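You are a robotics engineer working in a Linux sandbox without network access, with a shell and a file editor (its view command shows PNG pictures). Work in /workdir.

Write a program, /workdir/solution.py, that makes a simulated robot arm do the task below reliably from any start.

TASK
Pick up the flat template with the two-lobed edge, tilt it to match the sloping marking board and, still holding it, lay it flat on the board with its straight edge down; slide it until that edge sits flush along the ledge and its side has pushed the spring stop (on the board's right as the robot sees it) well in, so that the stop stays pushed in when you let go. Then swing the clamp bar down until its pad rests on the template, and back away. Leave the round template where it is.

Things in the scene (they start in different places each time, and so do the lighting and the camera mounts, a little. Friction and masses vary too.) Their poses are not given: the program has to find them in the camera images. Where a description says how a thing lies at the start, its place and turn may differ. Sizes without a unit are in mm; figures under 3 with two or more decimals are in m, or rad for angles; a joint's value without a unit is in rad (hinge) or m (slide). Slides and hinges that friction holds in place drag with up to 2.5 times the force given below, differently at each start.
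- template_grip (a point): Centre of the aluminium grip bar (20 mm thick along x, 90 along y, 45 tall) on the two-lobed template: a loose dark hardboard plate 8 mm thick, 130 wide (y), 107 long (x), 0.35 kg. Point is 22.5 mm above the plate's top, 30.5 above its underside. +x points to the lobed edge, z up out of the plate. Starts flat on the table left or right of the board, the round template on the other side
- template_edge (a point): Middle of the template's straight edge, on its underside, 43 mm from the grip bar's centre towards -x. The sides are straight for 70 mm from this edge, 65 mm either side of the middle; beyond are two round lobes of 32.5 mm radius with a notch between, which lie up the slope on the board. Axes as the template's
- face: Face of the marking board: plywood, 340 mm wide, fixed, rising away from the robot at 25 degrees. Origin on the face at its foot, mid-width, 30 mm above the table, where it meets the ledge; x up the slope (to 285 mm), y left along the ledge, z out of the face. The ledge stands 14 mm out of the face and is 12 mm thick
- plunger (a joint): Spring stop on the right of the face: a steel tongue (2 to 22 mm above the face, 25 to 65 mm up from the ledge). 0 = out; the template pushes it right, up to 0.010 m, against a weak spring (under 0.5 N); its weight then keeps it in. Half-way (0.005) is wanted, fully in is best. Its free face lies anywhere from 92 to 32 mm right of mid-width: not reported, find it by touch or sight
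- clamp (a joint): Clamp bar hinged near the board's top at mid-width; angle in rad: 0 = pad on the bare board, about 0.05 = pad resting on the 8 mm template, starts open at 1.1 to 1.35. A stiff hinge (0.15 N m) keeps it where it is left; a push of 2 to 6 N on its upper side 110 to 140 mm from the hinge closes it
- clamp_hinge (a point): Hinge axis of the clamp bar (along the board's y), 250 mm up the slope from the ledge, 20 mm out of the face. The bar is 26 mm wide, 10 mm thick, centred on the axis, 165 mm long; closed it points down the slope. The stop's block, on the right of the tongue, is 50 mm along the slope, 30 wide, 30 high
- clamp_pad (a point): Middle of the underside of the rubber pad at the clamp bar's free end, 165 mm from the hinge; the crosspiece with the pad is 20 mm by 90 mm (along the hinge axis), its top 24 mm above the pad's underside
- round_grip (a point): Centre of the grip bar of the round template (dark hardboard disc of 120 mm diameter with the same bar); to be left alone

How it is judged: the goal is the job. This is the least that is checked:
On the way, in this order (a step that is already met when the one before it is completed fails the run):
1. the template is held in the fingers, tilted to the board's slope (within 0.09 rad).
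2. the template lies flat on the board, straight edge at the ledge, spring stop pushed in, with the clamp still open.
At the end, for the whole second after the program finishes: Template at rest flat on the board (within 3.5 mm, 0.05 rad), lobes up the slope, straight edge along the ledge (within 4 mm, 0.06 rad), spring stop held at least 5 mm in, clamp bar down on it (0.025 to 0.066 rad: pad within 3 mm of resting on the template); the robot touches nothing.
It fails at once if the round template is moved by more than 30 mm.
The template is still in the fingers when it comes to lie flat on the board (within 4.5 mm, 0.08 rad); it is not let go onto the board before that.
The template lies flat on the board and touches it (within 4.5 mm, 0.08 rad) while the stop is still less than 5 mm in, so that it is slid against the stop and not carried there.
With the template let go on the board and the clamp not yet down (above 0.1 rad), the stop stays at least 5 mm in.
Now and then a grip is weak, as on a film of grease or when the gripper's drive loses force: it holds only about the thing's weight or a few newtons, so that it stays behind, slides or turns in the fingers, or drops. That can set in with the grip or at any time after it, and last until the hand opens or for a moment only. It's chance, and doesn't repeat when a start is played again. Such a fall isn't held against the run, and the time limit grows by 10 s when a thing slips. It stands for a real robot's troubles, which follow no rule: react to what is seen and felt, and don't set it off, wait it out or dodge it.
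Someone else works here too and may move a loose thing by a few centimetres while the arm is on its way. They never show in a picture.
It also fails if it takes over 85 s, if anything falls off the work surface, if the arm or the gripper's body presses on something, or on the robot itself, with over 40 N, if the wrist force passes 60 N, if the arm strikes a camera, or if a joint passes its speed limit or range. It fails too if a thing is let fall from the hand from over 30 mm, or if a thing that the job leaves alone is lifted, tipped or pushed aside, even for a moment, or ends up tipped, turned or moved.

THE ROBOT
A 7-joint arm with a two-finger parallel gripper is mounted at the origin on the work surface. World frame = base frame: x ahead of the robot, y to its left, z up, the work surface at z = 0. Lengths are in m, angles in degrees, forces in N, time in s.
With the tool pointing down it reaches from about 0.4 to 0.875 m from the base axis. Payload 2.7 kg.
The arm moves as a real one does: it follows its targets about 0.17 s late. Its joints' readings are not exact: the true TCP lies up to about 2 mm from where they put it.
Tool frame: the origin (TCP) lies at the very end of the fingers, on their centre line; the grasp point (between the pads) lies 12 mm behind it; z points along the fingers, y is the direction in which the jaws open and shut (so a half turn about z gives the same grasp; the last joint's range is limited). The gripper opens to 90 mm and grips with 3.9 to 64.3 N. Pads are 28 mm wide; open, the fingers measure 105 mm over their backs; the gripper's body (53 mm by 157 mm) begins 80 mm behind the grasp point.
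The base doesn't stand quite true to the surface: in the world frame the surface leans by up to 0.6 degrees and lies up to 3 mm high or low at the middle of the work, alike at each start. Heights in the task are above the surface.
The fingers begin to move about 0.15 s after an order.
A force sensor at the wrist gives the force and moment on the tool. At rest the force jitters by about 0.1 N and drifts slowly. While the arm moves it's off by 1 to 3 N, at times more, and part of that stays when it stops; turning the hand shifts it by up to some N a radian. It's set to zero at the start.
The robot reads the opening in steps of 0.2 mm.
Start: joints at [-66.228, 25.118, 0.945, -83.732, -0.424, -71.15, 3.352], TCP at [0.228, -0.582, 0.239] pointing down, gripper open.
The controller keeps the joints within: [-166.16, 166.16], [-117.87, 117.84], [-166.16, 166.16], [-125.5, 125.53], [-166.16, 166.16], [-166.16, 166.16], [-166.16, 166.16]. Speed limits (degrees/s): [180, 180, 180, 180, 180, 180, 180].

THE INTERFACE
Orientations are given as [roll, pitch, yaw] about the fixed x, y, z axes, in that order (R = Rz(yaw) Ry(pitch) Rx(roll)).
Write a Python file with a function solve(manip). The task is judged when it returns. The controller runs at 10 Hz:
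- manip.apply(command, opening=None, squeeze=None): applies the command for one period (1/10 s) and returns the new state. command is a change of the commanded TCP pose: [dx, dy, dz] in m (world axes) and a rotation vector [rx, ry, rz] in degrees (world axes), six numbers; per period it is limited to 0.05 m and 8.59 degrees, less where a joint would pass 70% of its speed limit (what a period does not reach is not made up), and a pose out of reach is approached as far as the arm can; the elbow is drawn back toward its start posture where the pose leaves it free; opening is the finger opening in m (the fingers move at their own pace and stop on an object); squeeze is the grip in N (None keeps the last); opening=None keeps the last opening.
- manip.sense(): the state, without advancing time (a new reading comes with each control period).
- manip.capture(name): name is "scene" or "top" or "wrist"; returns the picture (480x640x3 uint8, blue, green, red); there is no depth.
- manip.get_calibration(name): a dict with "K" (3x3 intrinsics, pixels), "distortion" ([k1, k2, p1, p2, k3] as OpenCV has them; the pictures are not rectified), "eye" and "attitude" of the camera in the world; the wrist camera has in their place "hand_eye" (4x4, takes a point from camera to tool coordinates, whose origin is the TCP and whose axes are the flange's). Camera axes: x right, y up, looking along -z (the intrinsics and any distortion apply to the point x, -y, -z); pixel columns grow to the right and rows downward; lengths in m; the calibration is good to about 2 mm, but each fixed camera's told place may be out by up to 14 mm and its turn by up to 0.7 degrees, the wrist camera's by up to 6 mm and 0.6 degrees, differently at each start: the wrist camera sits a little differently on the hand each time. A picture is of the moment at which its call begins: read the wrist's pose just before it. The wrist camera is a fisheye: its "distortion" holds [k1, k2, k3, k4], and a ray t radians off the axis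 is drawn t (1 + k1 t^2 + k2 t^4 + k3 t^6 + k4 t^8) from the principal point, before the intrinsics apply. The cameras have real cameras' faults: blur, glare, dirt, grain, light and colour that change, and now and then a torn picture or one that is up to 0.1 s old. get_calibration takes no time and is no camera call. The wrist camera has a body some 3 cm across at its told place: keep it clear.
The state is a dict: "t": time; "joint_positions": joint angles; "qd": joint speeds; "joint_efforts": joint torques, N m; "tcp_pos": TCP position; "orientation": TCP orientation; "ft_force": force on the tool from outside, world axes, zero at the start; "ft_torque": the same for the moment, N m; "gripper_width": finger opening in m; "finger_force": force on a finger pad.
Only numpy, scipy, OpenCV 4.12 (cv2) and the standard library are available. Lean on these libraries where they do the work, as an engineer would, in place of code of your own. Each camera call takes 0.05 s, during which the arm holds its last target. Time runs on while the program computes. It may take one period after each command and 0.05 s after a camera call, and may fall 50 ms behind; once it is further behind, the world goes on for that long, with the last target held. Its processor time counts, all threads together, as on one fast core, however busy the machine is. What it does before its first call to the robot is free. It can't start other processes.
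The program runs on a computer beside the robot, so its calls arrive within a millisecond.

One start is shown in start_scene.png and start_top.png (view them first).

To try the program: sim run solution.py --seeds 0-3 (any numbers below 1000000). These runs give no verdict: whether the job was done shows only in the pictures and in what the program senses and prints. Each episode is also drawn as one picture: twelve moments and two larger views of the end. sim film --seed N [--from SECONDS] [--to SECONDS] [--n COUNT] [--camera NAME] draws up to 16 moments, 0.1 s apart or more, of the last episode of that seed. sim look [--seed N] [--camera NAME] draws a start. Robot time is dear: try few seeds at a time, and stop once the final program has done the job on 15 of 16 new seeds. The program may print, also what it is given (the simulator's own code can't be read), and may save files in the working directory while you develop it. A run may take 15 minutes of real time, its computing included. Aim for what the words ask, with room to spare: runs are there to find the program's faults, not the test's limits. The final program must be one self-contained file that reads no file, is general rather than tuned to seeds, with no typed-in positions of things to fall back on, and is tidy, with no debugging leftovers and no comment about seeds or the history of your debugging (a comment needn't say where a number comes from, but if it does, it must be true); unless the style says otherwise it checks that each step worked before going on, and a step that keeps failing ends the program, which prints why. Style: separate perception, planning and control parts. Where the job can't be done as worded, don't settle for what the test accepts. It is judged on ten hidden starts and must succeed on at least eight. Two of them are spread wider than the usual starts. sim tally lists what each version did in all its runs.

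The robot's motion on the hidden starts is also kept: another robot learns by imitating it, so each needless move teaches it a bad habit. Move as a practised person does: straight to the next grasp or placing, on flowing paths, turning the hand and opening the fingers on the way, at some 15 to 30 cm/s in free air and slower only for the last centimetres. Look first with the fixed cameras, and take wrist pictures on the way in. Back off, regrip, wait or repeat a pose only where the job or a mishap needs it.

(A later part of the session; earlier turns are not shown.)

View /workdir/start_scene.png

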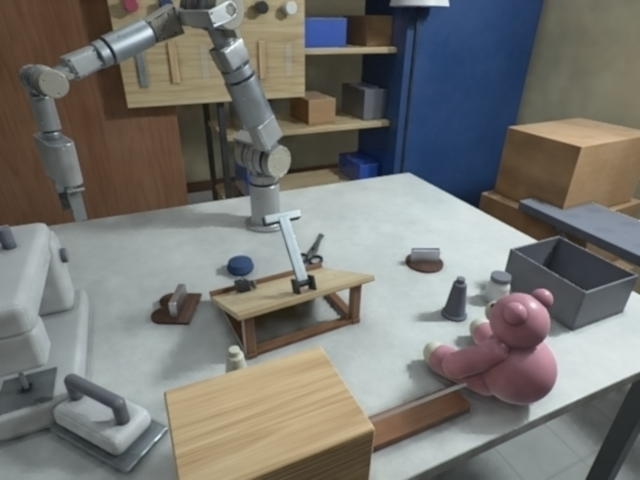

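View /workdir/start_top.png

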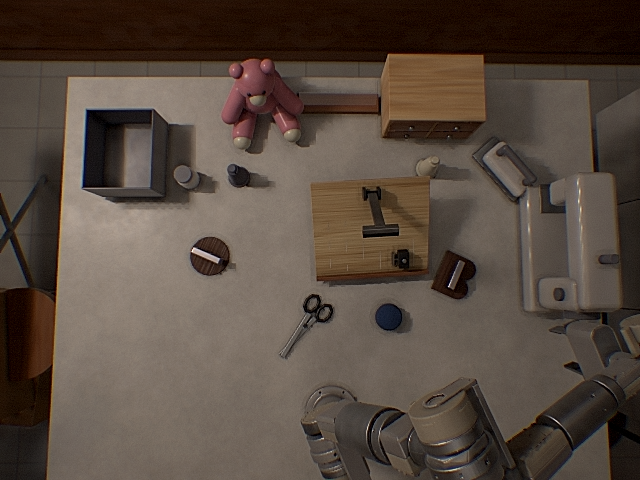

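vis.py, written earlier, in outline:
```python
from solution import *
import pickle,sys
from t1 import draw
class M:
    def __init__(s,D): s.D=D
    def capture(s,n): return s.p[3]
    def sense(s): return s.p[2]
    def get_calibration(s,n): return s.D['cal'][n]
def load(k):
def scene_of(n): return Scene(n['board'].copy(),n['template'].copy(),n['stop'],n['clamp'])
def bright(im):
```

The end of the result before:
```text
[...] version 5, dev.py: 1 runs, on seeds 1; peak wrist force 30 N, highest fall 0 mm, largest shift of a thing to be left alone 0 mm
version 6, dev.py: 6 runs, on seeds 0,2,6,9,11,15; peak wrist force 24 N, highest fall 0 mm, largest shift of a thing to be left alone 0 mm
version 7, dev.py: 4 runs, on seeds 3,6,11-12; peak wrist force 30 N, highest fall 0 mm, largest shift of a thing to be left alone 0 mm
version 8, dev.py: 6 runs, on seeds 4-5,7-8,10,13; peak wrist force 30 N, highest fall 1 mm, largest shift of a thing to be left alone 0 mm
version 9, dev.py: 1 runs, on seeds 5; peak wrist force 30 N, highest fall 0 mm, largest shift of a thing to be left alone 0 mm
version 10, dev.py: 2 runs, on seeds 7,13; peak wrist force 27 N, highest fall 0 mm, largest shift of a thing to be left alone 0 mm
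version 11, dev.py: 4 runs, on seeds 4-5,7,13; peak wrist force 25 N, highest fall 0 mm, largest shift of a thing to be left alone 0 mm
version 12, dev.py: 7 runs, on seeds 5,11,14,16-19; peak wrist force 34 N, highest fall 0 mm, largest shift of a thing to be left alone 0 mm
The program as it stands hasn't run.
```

```bash
cd /workdir && cat rp.py look_end.py two.py; cp solution.py bak1.py; python3 vis.py 19:3,4,5,6,6.5,7,7.5,8,8.5,9,9.5,10
```

View /workdir/d/a.png

```text
from vis import *
import time
def variant(zf,K,proj,key,cell=0.005,reaches=(6,4,2)):
  def update_board(self, view, scene, template):
    hand = view.hiding
    view.hiding = hand + TEMPLATE.moved(template).boxes + scene.clamp().boxes
    shape = BOARD + scene.stop().moved(inv(scene.board))
    starts = search(view, shape, scene.board, (-0.03, -0.03), (0.03, 0.03), np.zeros(1), 1, cell)
    starts += [scene.board@pose(dx*X) for dx in K]
    fit = max((refine(view, shape, st, (0.01, 0.01, zf, 0, 0, 0.02), reaches) for st in starts),key=lambda f:getattr(f,key))
    view.hiding = hand
    if fit.support > 0.5 and fit.count > 50:
        P=fit.pose
        if proj==1: ray=view.eye-transform(P,(0.03,0,0.04)); P=pose(-ray*P[2,3]/ray[2])@P
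        else: P=pose(-P[2,3]*Z)@P
        self.board_fixes.append(P); scene.board = median_pose(self.board_fixes)
  return update_board
V={'base':variant(0,[0],0,'support'),'str':variant(0,[0],0,'strength'),'z':variant(.005,[0],1,'strength'),'zdrop':variant(.005,[0],0,'strength'),'z3':variant(.005,[-.006,0,.006],1,'strength'),'z10':variant(.015,[0],1,'strength')}
def replay(k,fn,verbose=False):
    D,m,e=load(k); L=D['LOG']; e.calibration=dict(top=D['cal']['top'],wrist=dict(D['cal']['wrist']))
    m.p=D['PIC'][0]; sc=e.survey(); g0=[l for l in L if l[0]=='pick'][0][3]['grip']; sl=[l for l in L if l[0]=='slide_home']
    end=[l for l in L if l[0] in('release','seat_template')][0]; Te=euler_pose(end[2]['tcp_pos'],end[2]['orientation']); ys=[0]; tr=[]; tm=0
    for p in D['PIC'][1:]:
        if p[2]['t']>sl[0][2]['t']: break
        m.p=p; T=euler_pose(p[2]['tcp_pos'],p[2]['orientation']); v=e.wrist_view(); tp=p[4]['template']
        if p[0]=='lay_down':
            r=e.template_held(v,T,g0); tp=T@inv(g0)
            if r is not None: ys.append(r[0])
        t0=time.process_time(); fn(e,v,sc,tp); tm=max(tm,time.process_time()-t0)
        d=difference(sc.face,Te@inv(g0)); tr.append([d[0]*1e3,(d[1]+np.median(ys[-3:])-sc.home_y)*1e3,np.degrees(d[5])])
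    return np.array(tr),tm
if __name__=='__main__':
  for name,fn in V.items():
    R=[replay(k,fn) for k in sys.argv[1:]]
    print(name,'x',np.array([r[0][-1,0] for r in R]),'worst x late',np.array([np.abs(r[0][-6:,0]).max() for r in R]),'y',np.array([r[0][-1,1] for r in R]),'%.3f'%max(r[1] for r in R))

_run=Job.run
def run(self):
    _run(self)
    F=self.scene.face; T=self.arm.tool; cam=transform(inv(F),transform(T,self.eyes.mount[:3,3]))
    self.arm.move([(shifted(T,(self.scene.stop_y-0.02-cam[1])*F[:3,1]-0.04*F[:3,2]-0.02*F[:3,0]),.2)]); self.arm.wait(lambda:False,3)
    del self.arm.manip.PIC[54:]; self.eyes.wrist_view()
Job.run=run

Job.retry_=Job.retry
Job.retry=lambda s,a,f,n:s.retry_(a,f,min(n,2))
```

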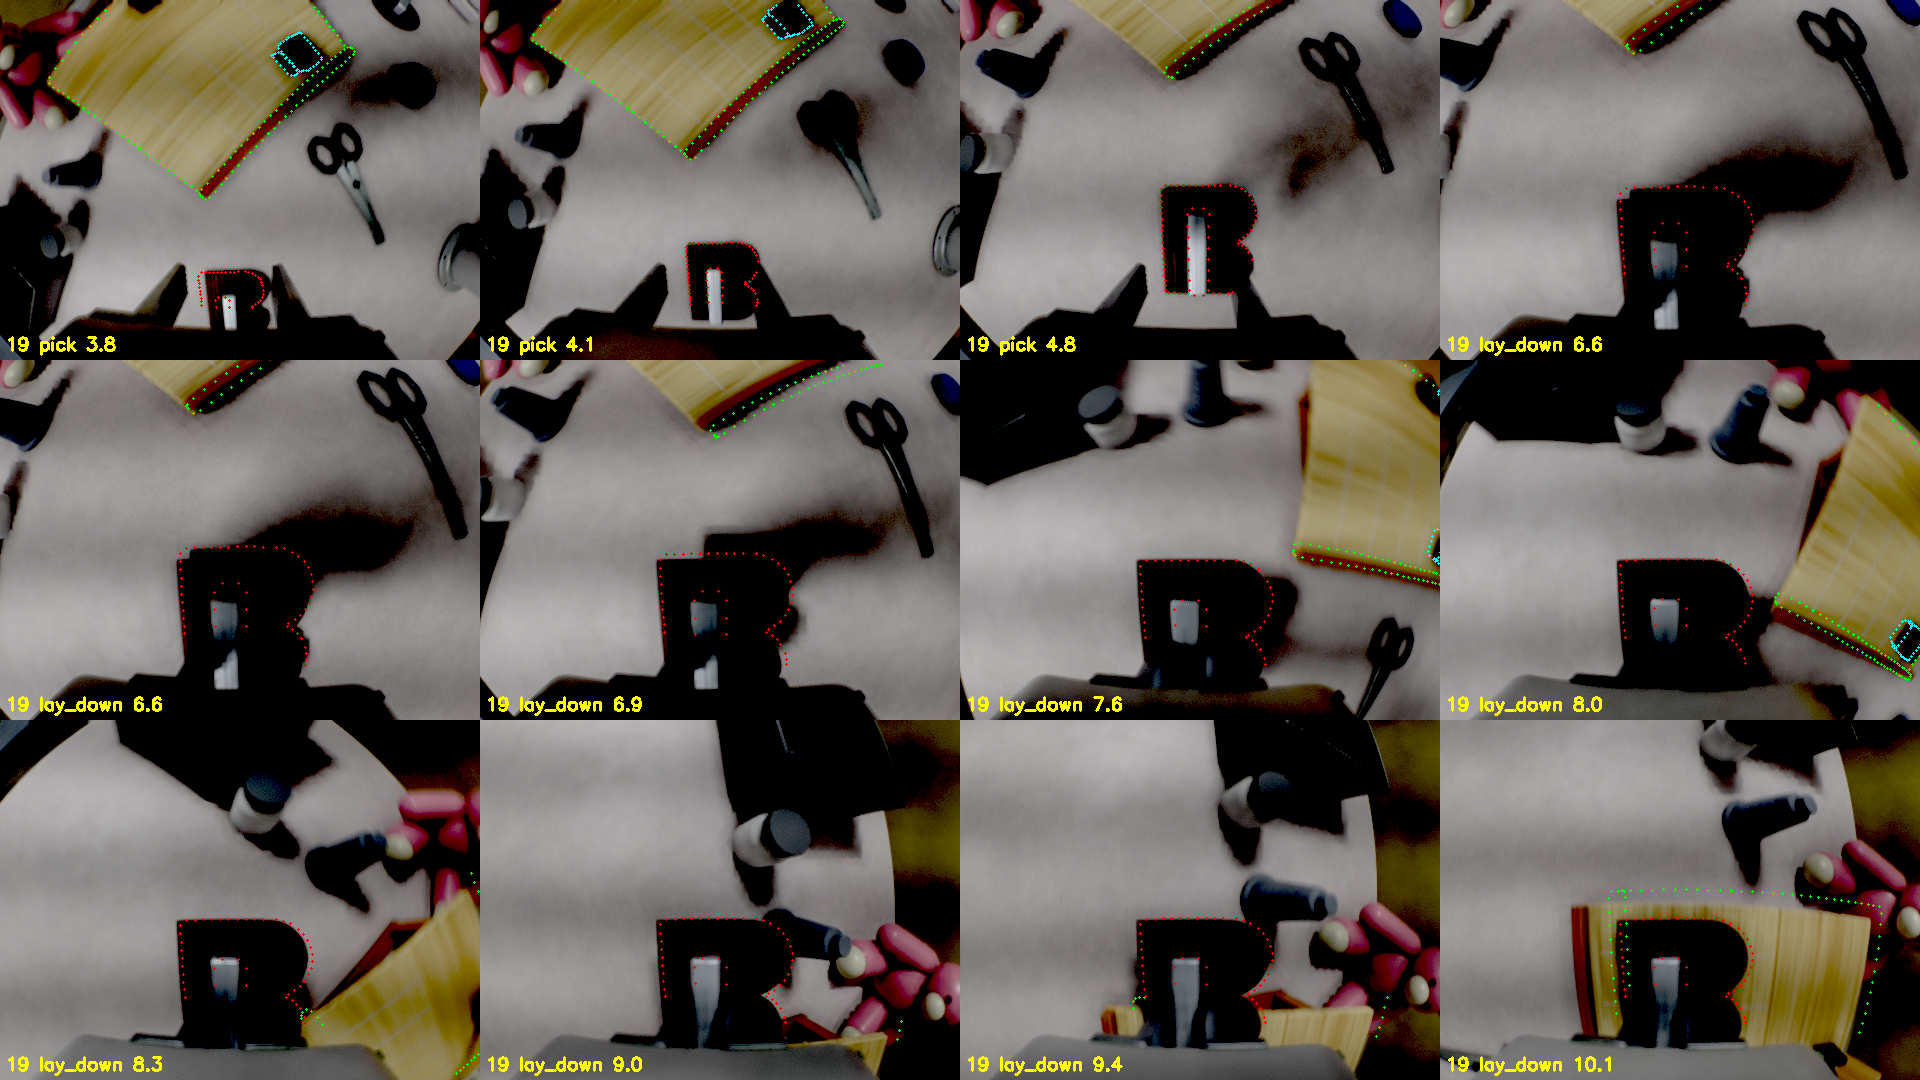

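```bash
cd /workdir && cat > rp4.py <<'E'
from vis import *
from multiprocessing import Pool
def one(k):
    D,m,e=load(k); L=D['LOG']; e.calibration=dict(top=D['cal']['top'],wrist=dict(D['cal']['wrist']))
    m.p=D['PIC'][0]; sc=e.survey(); g0=[l for l in L if l[0]=='pick'][-1][3]['grip']; sl=[l for l in L if l[0]=='slide_home']
    end=[l for l in L if l[0] in('release','seat_template')][0]; Te=euler_pose(end[2]['tcp_pos'],end[2]['orientation'])
    TP=Te@inv(end[3]['grip']); rows=[]
    def err(b):
        d=difference(b@FACE_ON_STAND,TP); return [d[0]*1e3,(d[1]-sc.home_y)*1e3,np.degrees(d[5])]
    rows.append([0,0,0,0,0,0]+err(sc.board))
    for p in D['PIC'][1:]:
        if p[2]['t']>sl[0][2]['t']: break
        if p[1]!='wrist': continue
        m.p=p; T=euler_pose(p[2]['tcp_pos'],p[2]['orientation']); v=e.wrist_view(); tp=p[4]['template']
        if p[0]=='lay_down': e.template_held(v,T,g0); tp=T@inv(g0)
        pr=[l for l in L if l[2]['t']<p[2]['t']-0.05]
        if not pr: continue
        pr=pr[-1][2]; T0=euler_pose(pr['tcp_pos'],pr['orientation'])
        pt=transform(sc.face,(0.05,0,0)); sm=np.linalg.norm(transform(T@inv(T0),pt)-pt)*0.1/(p[2]['t']-pr['t'])
        v.hiding=v.hiding+TEMPLATE.moved(tp).boxes+sc.clamp().boxes
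        shape = BOARD + sc.stop().moved(inv(sc.board))
        starts = [sc.board] + search(v, shape, sc.board, (-0.035, -0.035), (0.035, 0.035), np.zeros(1), 1, 0.005)
        f=max([refine(v, shape, s, (0.01, 0.01, 0.005, 0, 0, 0.02), (6, 4, 2)) for s in starts],key=lambda f:f.strength)
        rows.append([p[2]['t'],p[0]=='lay_down',f.support,f.count,sm*1e3,transform(inv(sc.face),T[:3,3])[1]*1e3]+err(on_table(f.pose)))
    return np.array(rows)
if __name__=='__main__':
    ks=[str(k) for k in range(20)]
    def safe(k):
        try: return one(k)
        except Exception as x: return None
    with Pool(4) as p: R=p.map(safe,ks)
    pickle.dump(dict(zip(ks,R)),open('d/fixes.pkl','wb'))
    for k,r in zip(ks,R):
        if r is None: print(k,'none'); continue
        print(k,'top',r[0,6:],' | '.join('%s%.1f n%d v%d (%d,%d)'%('pL'[int(a[1])],a[2],a[3],a[4],a[6],a[7]) for a in r[1:] if a[2]>.45 and a[3]>35))
E
OMP_NUM_THREADS=1 python3 rp4.py
```

```text
0 top [-7.8 -9.5  1.4] p0.7 n60 v20 (11,-7) | L0.5 n154 v34 (29,-20) | L0.6 n153 v32 (29,-28) | L0.6 n129 v30 (7,-11) | L0.6 n121 v28 (4,-7) | L0.6 n111 v21 (9,-14) | L0.8 n142 v16 (1,-8) | L0.7 n155 v19 (1,-11) | L0.8 n92 v18 (0,-6) | L0.8 n81 v18 (-1,-18) | L0.7 n58 v10 (-14,-5) | L0.7 n66 v7 (-2,-5) | L0.7 n74 v3 (0,-4)
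1 top [ 10.6 -17.1   0.3] p0.6 n167 v27 (-1,-5) | p0.8 n69 v26 (-10,-4) | p0.6 n45 v14 (-23,-8) | p0.8 n38 v10 (-10,-1) | L1.0 n37 v17 (-9,2) | L0.8 n49 v15 (-6,0) | L0.6 n88 v18 (-2,-1) | L0.5 n132 v17 (4,0) | L0.6 n158 v16 (0,8) | L0.7 n142 v14 (5,-1) | L0.6 n136 v5 (1,-2)
2 top [-11.6   2.3   0.3] L0.8 n40 v18 (0,15) | L0.9 n78 v19 (-1,-9) | L0.8 n101 v16 (-1,-2) | L0.7 n147 v7 (-1,0) | L0.7 n148 v6 (-2,2) | L0.7 n147 v2 (-2,2)
3 top [-0.8 11.4  0.1] p0.8 n136 v32 (3,9) | p0.8 n157 v28 (1,2) | p0.7 n156 v21 (4,-5) | p0.6 n148 v11 (1,0) | L0.6 n100 v12 (10,-16) | L0.6 n108 v23 (1,9) | L0.8 n60 v18 (1,-11) | L0.6 n129 v16 (1,-3) | L0.5 n131 v8 (1,-4) | L0.6 n139 v5 (-2,0) | L0.6 n140 v2 (0,0)
4 top [8.4 0.1 1.2] p0.8 n157 v29 (0,-3) | p0.8 n136 v27 (-6,-7) | p0.8 n136 v17 (-6,-5) | p0.9 n134 v10 (-2,25) | p0.9 n133 v3 (-2,5) | L0.8 n132 v18 (-9,0) | L0.6 n132 v41 (-2,-1) | L0.9 n73 v16 (-5,11) | L0.8 n78 v4 (-2,4) | L0.7 n78 v2 (-2,1)
5 top [-2.4 -3.1  1. ] L0.8 n64 v15 (-18,-6) | L0.6 n98 v10 (-6,-2) | L0.5 n133 v7 (4,-2) | L0.5 n134 v1 (0,-6)
6 top [2.5 3.3 0.6] L0.9 n39 v26 (12,-6) | L0.7 n129 v34 (16,-2) | L0.6 n153 v38 (4,-5) | L0.6 n131 v36 (7,-5) | L0.7 n124 v30 (14,-16) | L0.8 n137 v20 (1,-1) | L0.7 n142 v17 (2,-5) | L0.7 n141 v19 (0,0) | L0.7 n101 v17 (0,-18) | L0.9 n65 v16 (0,0) | L0.8 n60 v8 (-1,-1) | L0.8 n67 v8 (0,-2) | L0.8 n74 v3 (-2,-1) | L0.8 n74 v2 (0,-2)
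7 top [-0.1  1.6  1.5] p0.6 n158 v29 (-3,-8) | p0.6 n98 v26 (-4,-5) | p1.0 n50 v16 (-5,-6) | p1.0 n41 v11 (-5,-5) | L0.5 n72 v28 (-6,0) | L0.6 n122 v40 (-5,0) | L0.5 n147 v39 (1,3) | L0.6 n130 v37 (0,-13) | L0.8 n44 v36 (-10,-5) | L0.9 n63 v12 (-3,0) | L0.8 n71 v8 (-1,0) | L0.8 n72 v2 (0,-2)
8 top [-1.8 12.8  0.6] p0.6 n49 v44 (11,19) | p0.7 n135 v37 (2,15) | p0.8 n150 v21 (1,3) | p0.8 n142 v11 (2,-15) | L0.8 n126 v17 (0,-22) | L0.7 n85 v15 (1,-3) | L0.6 n117 v10 (0,-6) | L0.6 n121 v6 (0,-1) | L0.7 n131 v7 (-1,0) | L0.7 n141 v5 (-1,0) | L0.6 n140 v2 (0,0)
9 top [-14.9  -6.2   0.5] p0.8 n44 v50 (-16,-12) | p0.8 n129 v28 (-9,-19) | p0.8 n135 v11 (0,-10) | p0.8 n133 v6 (0,-11) | L0.8 n131 v19 (-1,-13) | L0.8 n127 v15 (-1,-12) | L0.7 n90 v30 (21,5) | L0.6 n36 v18 (-1,-8) | L0.7 n77 v18 (-1,-4) | L0.7 n110 v16 (-2,-5) | L0.7 n146 v6 (-4,-2) | L0.6 n149 v4 (-3,0) | L0.6 n144 v1 (-3,-2)
10 top [0.9 0.8 0.9] p0.8 n170 v27 (-5,-6) | p0.9 n56 v27 (-3,-3) | p0.9 n37 v16 (-1,-4) | L0.8 n48 v15 (0,-3) | L0.7 n82 v14 (-2,-4) | L0.6 n87 v18 (-1,6) | L0.6 n138 v16 (-3,-2) | L0.7 n148 v15 (-2,8) | L0.7 n132 v17 (-3,-2) | L0.6 n132 v6 (-2,-2) | L0.7 n131 v3 (-3,-1)
11 top [14.1 -3.8  1.1] p0.7 n193 v24 (2,-14) | p0.8 n185 v25 (2,-14) | p0.8 n152 v15 (3,-15) | p0.8 n116 v11 (2,-13) | L0.9 n83 v16 (1,-13) | L0.8 n94 v25 (1,-13) | L0.8 n112 v34 (0,-12) | L0.7 n142 v33 (1,-10) | L0.7 n138 v32 (2,11) | L0.6 n157 v31 (-8,-8) | L0.7 n44 v30 (0,-3) | L0.7 n59 v10 (0,1) | L0.6 n71 v4 (-1,1)
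12 top [ -2.1 -11.1   0.4] p0.5 n168 v29 (-10,-3) | p0.6 n148 v25 (-13,-9) | p0.5 n83 v17 (-9,-3) | p0.5 n71 v11 (-7,-3) | L0.9 n47 v12 (-8,-2) | L0.6 n63 v11 (0,-1) | L0.8 n57 v23 (0,0) | L0.5 n81 v17 (-1,-2) | L0.5 n156 v20 (0,0) | L0.6 n147 v9 (0,0)
13 top [-11.6  -7.5   0.3] p0.8 n156 v30 (-1,3) | p0.8 n159 v26 (-2,-11) | p0.8 n160 v14 (-1,-14) | p0.8 n151 v11 (-2,3) | L0.8 n127 v12 (-1,4) | L0.8 n150 v24 (0,2) | L0.7 n151 v31 (8,8) | L0.8 n132 v29 (0,5) | L0.7 n120 v28 (0,12) | L0.8 n78 v25 (0,-1) | L0.8 n81 v16 (4,2) | L0.7 n123 v19 (1,2) | L0.7 n152 v10 (0,0) | L0.7 n149 v9 (0,5) | L0.7 n142 v12 (0,2) | L0.6 n140 v2 (0,-3)
14 top [ 1.3 -3.9 -0.9] p0.8 n110 v38 (6,15) | p0.6 n127 v28 (8,-2) | p0.7 n154 v22 (5,-3) | p0.8 n156 v11 (6,1) | p0.8 n146 v7 (5,0) | L0.8 n137 v17 (6,-3) | L0.7 n107 v30 (-1,-3) | L0.7 n63 v16 (2,1) | L0.6 n118 v13 (2,0) | L0.8 n130 v6 (1,1) | L0.7 n128 v6 (0,1) | L0.6 n136 v2 (0,2)
15 top [ 5.4 -4.6  0. ] p0.9 n179 v30 (2,-25) | p0.8 n154 v20 (5,-12) | p0.8 n153 v26 (8,-3) | p0.7 n147 v11 (6,-3) | L0.7 n138 v17 (6,-4) | L0.8 n152 v25 (25,28) | L0.7 n147 v28 (20,40) | L0.7 n120 v28 (5,1) | L0.7 n113 v25 (23,3) | L0.9 n55 v24 (5,0) | L0.6 n84 v15 (3,-2) | L0.5 n113 v18 (5,0) | L0.6 n144 v18 (2,16) | L0.7 n147 v19 (4,2) | L0.7 n134 v9 (4,1) | L0.7 n133 v2 (5,1)
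16 top [ 6.6 16.7  0.6] p0.8 n154 v32 (-1,-2) | p0.6 n106 v36 (4,5) | p0.9 n49 v22 (3,-11) | p0.9 n42 v11 (-1,19) | L0.7 n43 v16 (-5,3) | L0.7 n121 v42 (17,9) | L0.6 n150 v47 (5,7) | L0.5 n133 v46 (24,21) | L0.7 n110 v45 (6,26) | L1.0 n43 v37 (4,1) | L0.8 n77 v21 (0,0) | L0.7 n76 v15 (-1,-4) | L0.6 n81 v14 (0,9) | L0.6 n105 v14 (0,10) | L0.7 n132 v16 (0,15) | L0.7 n120 v10 (-4,8) | L0.6 n123 v7 (0,0) | L0.7 n121 v2 (0,0)
17 top [13.2 -6.6  0.2] p0.5 n158 v28 (3,-4) | p0.5 n128 v13 (-20,-2) | L0.5 n119 v17 (-17,7) | L0.5 n140 v31 (-12,1) | L0.5 n149 v40 (13,4) | L0.9 n54 v15 (1,12) | L0.7 n64 v13 (1,13) | L0.6 n79 v3 (1,0) | L0.6 n80 v2 (1,0)
18 top [-3.9  0.   0.3] p0.6 n153 v30 (0,3) | p0.6 n159 v29 (0,5) | p0.6 n156 v20 (0,7) | p0.7 n138 v13 (1,7) | L0.8 n143 v31 (3,0) | L0.8 n126 v47 (7,4) | L0.7 n111 v42 (4,4) | L1.0 n50 v37 (2,1) | L0.7 n80 v25 (2,2) | L0.7 n94 v17 (0,1) | L0.7 n121 v14 (0,6) | L0.6 n141 v15 (2,0) | L0.6 n129 v12 (3,0) | L0.5 n124 v6 (-2,2) | L0.5 n140 v2 (0,3)
19 top [ -9.2 -18.3   0.4] p0.7 n164 v27 (0,-11) | p0.7 n138 v18 (-1,-12) | p0.9 n57 v20 (-6,-14) | L0.6 n123 v46 (-36,-17) | L0.8 n151 v47 (3,-12) | L0.6 n159 v44 (-34,-6) | L0.9 n69 v8 (-1,-4)
```

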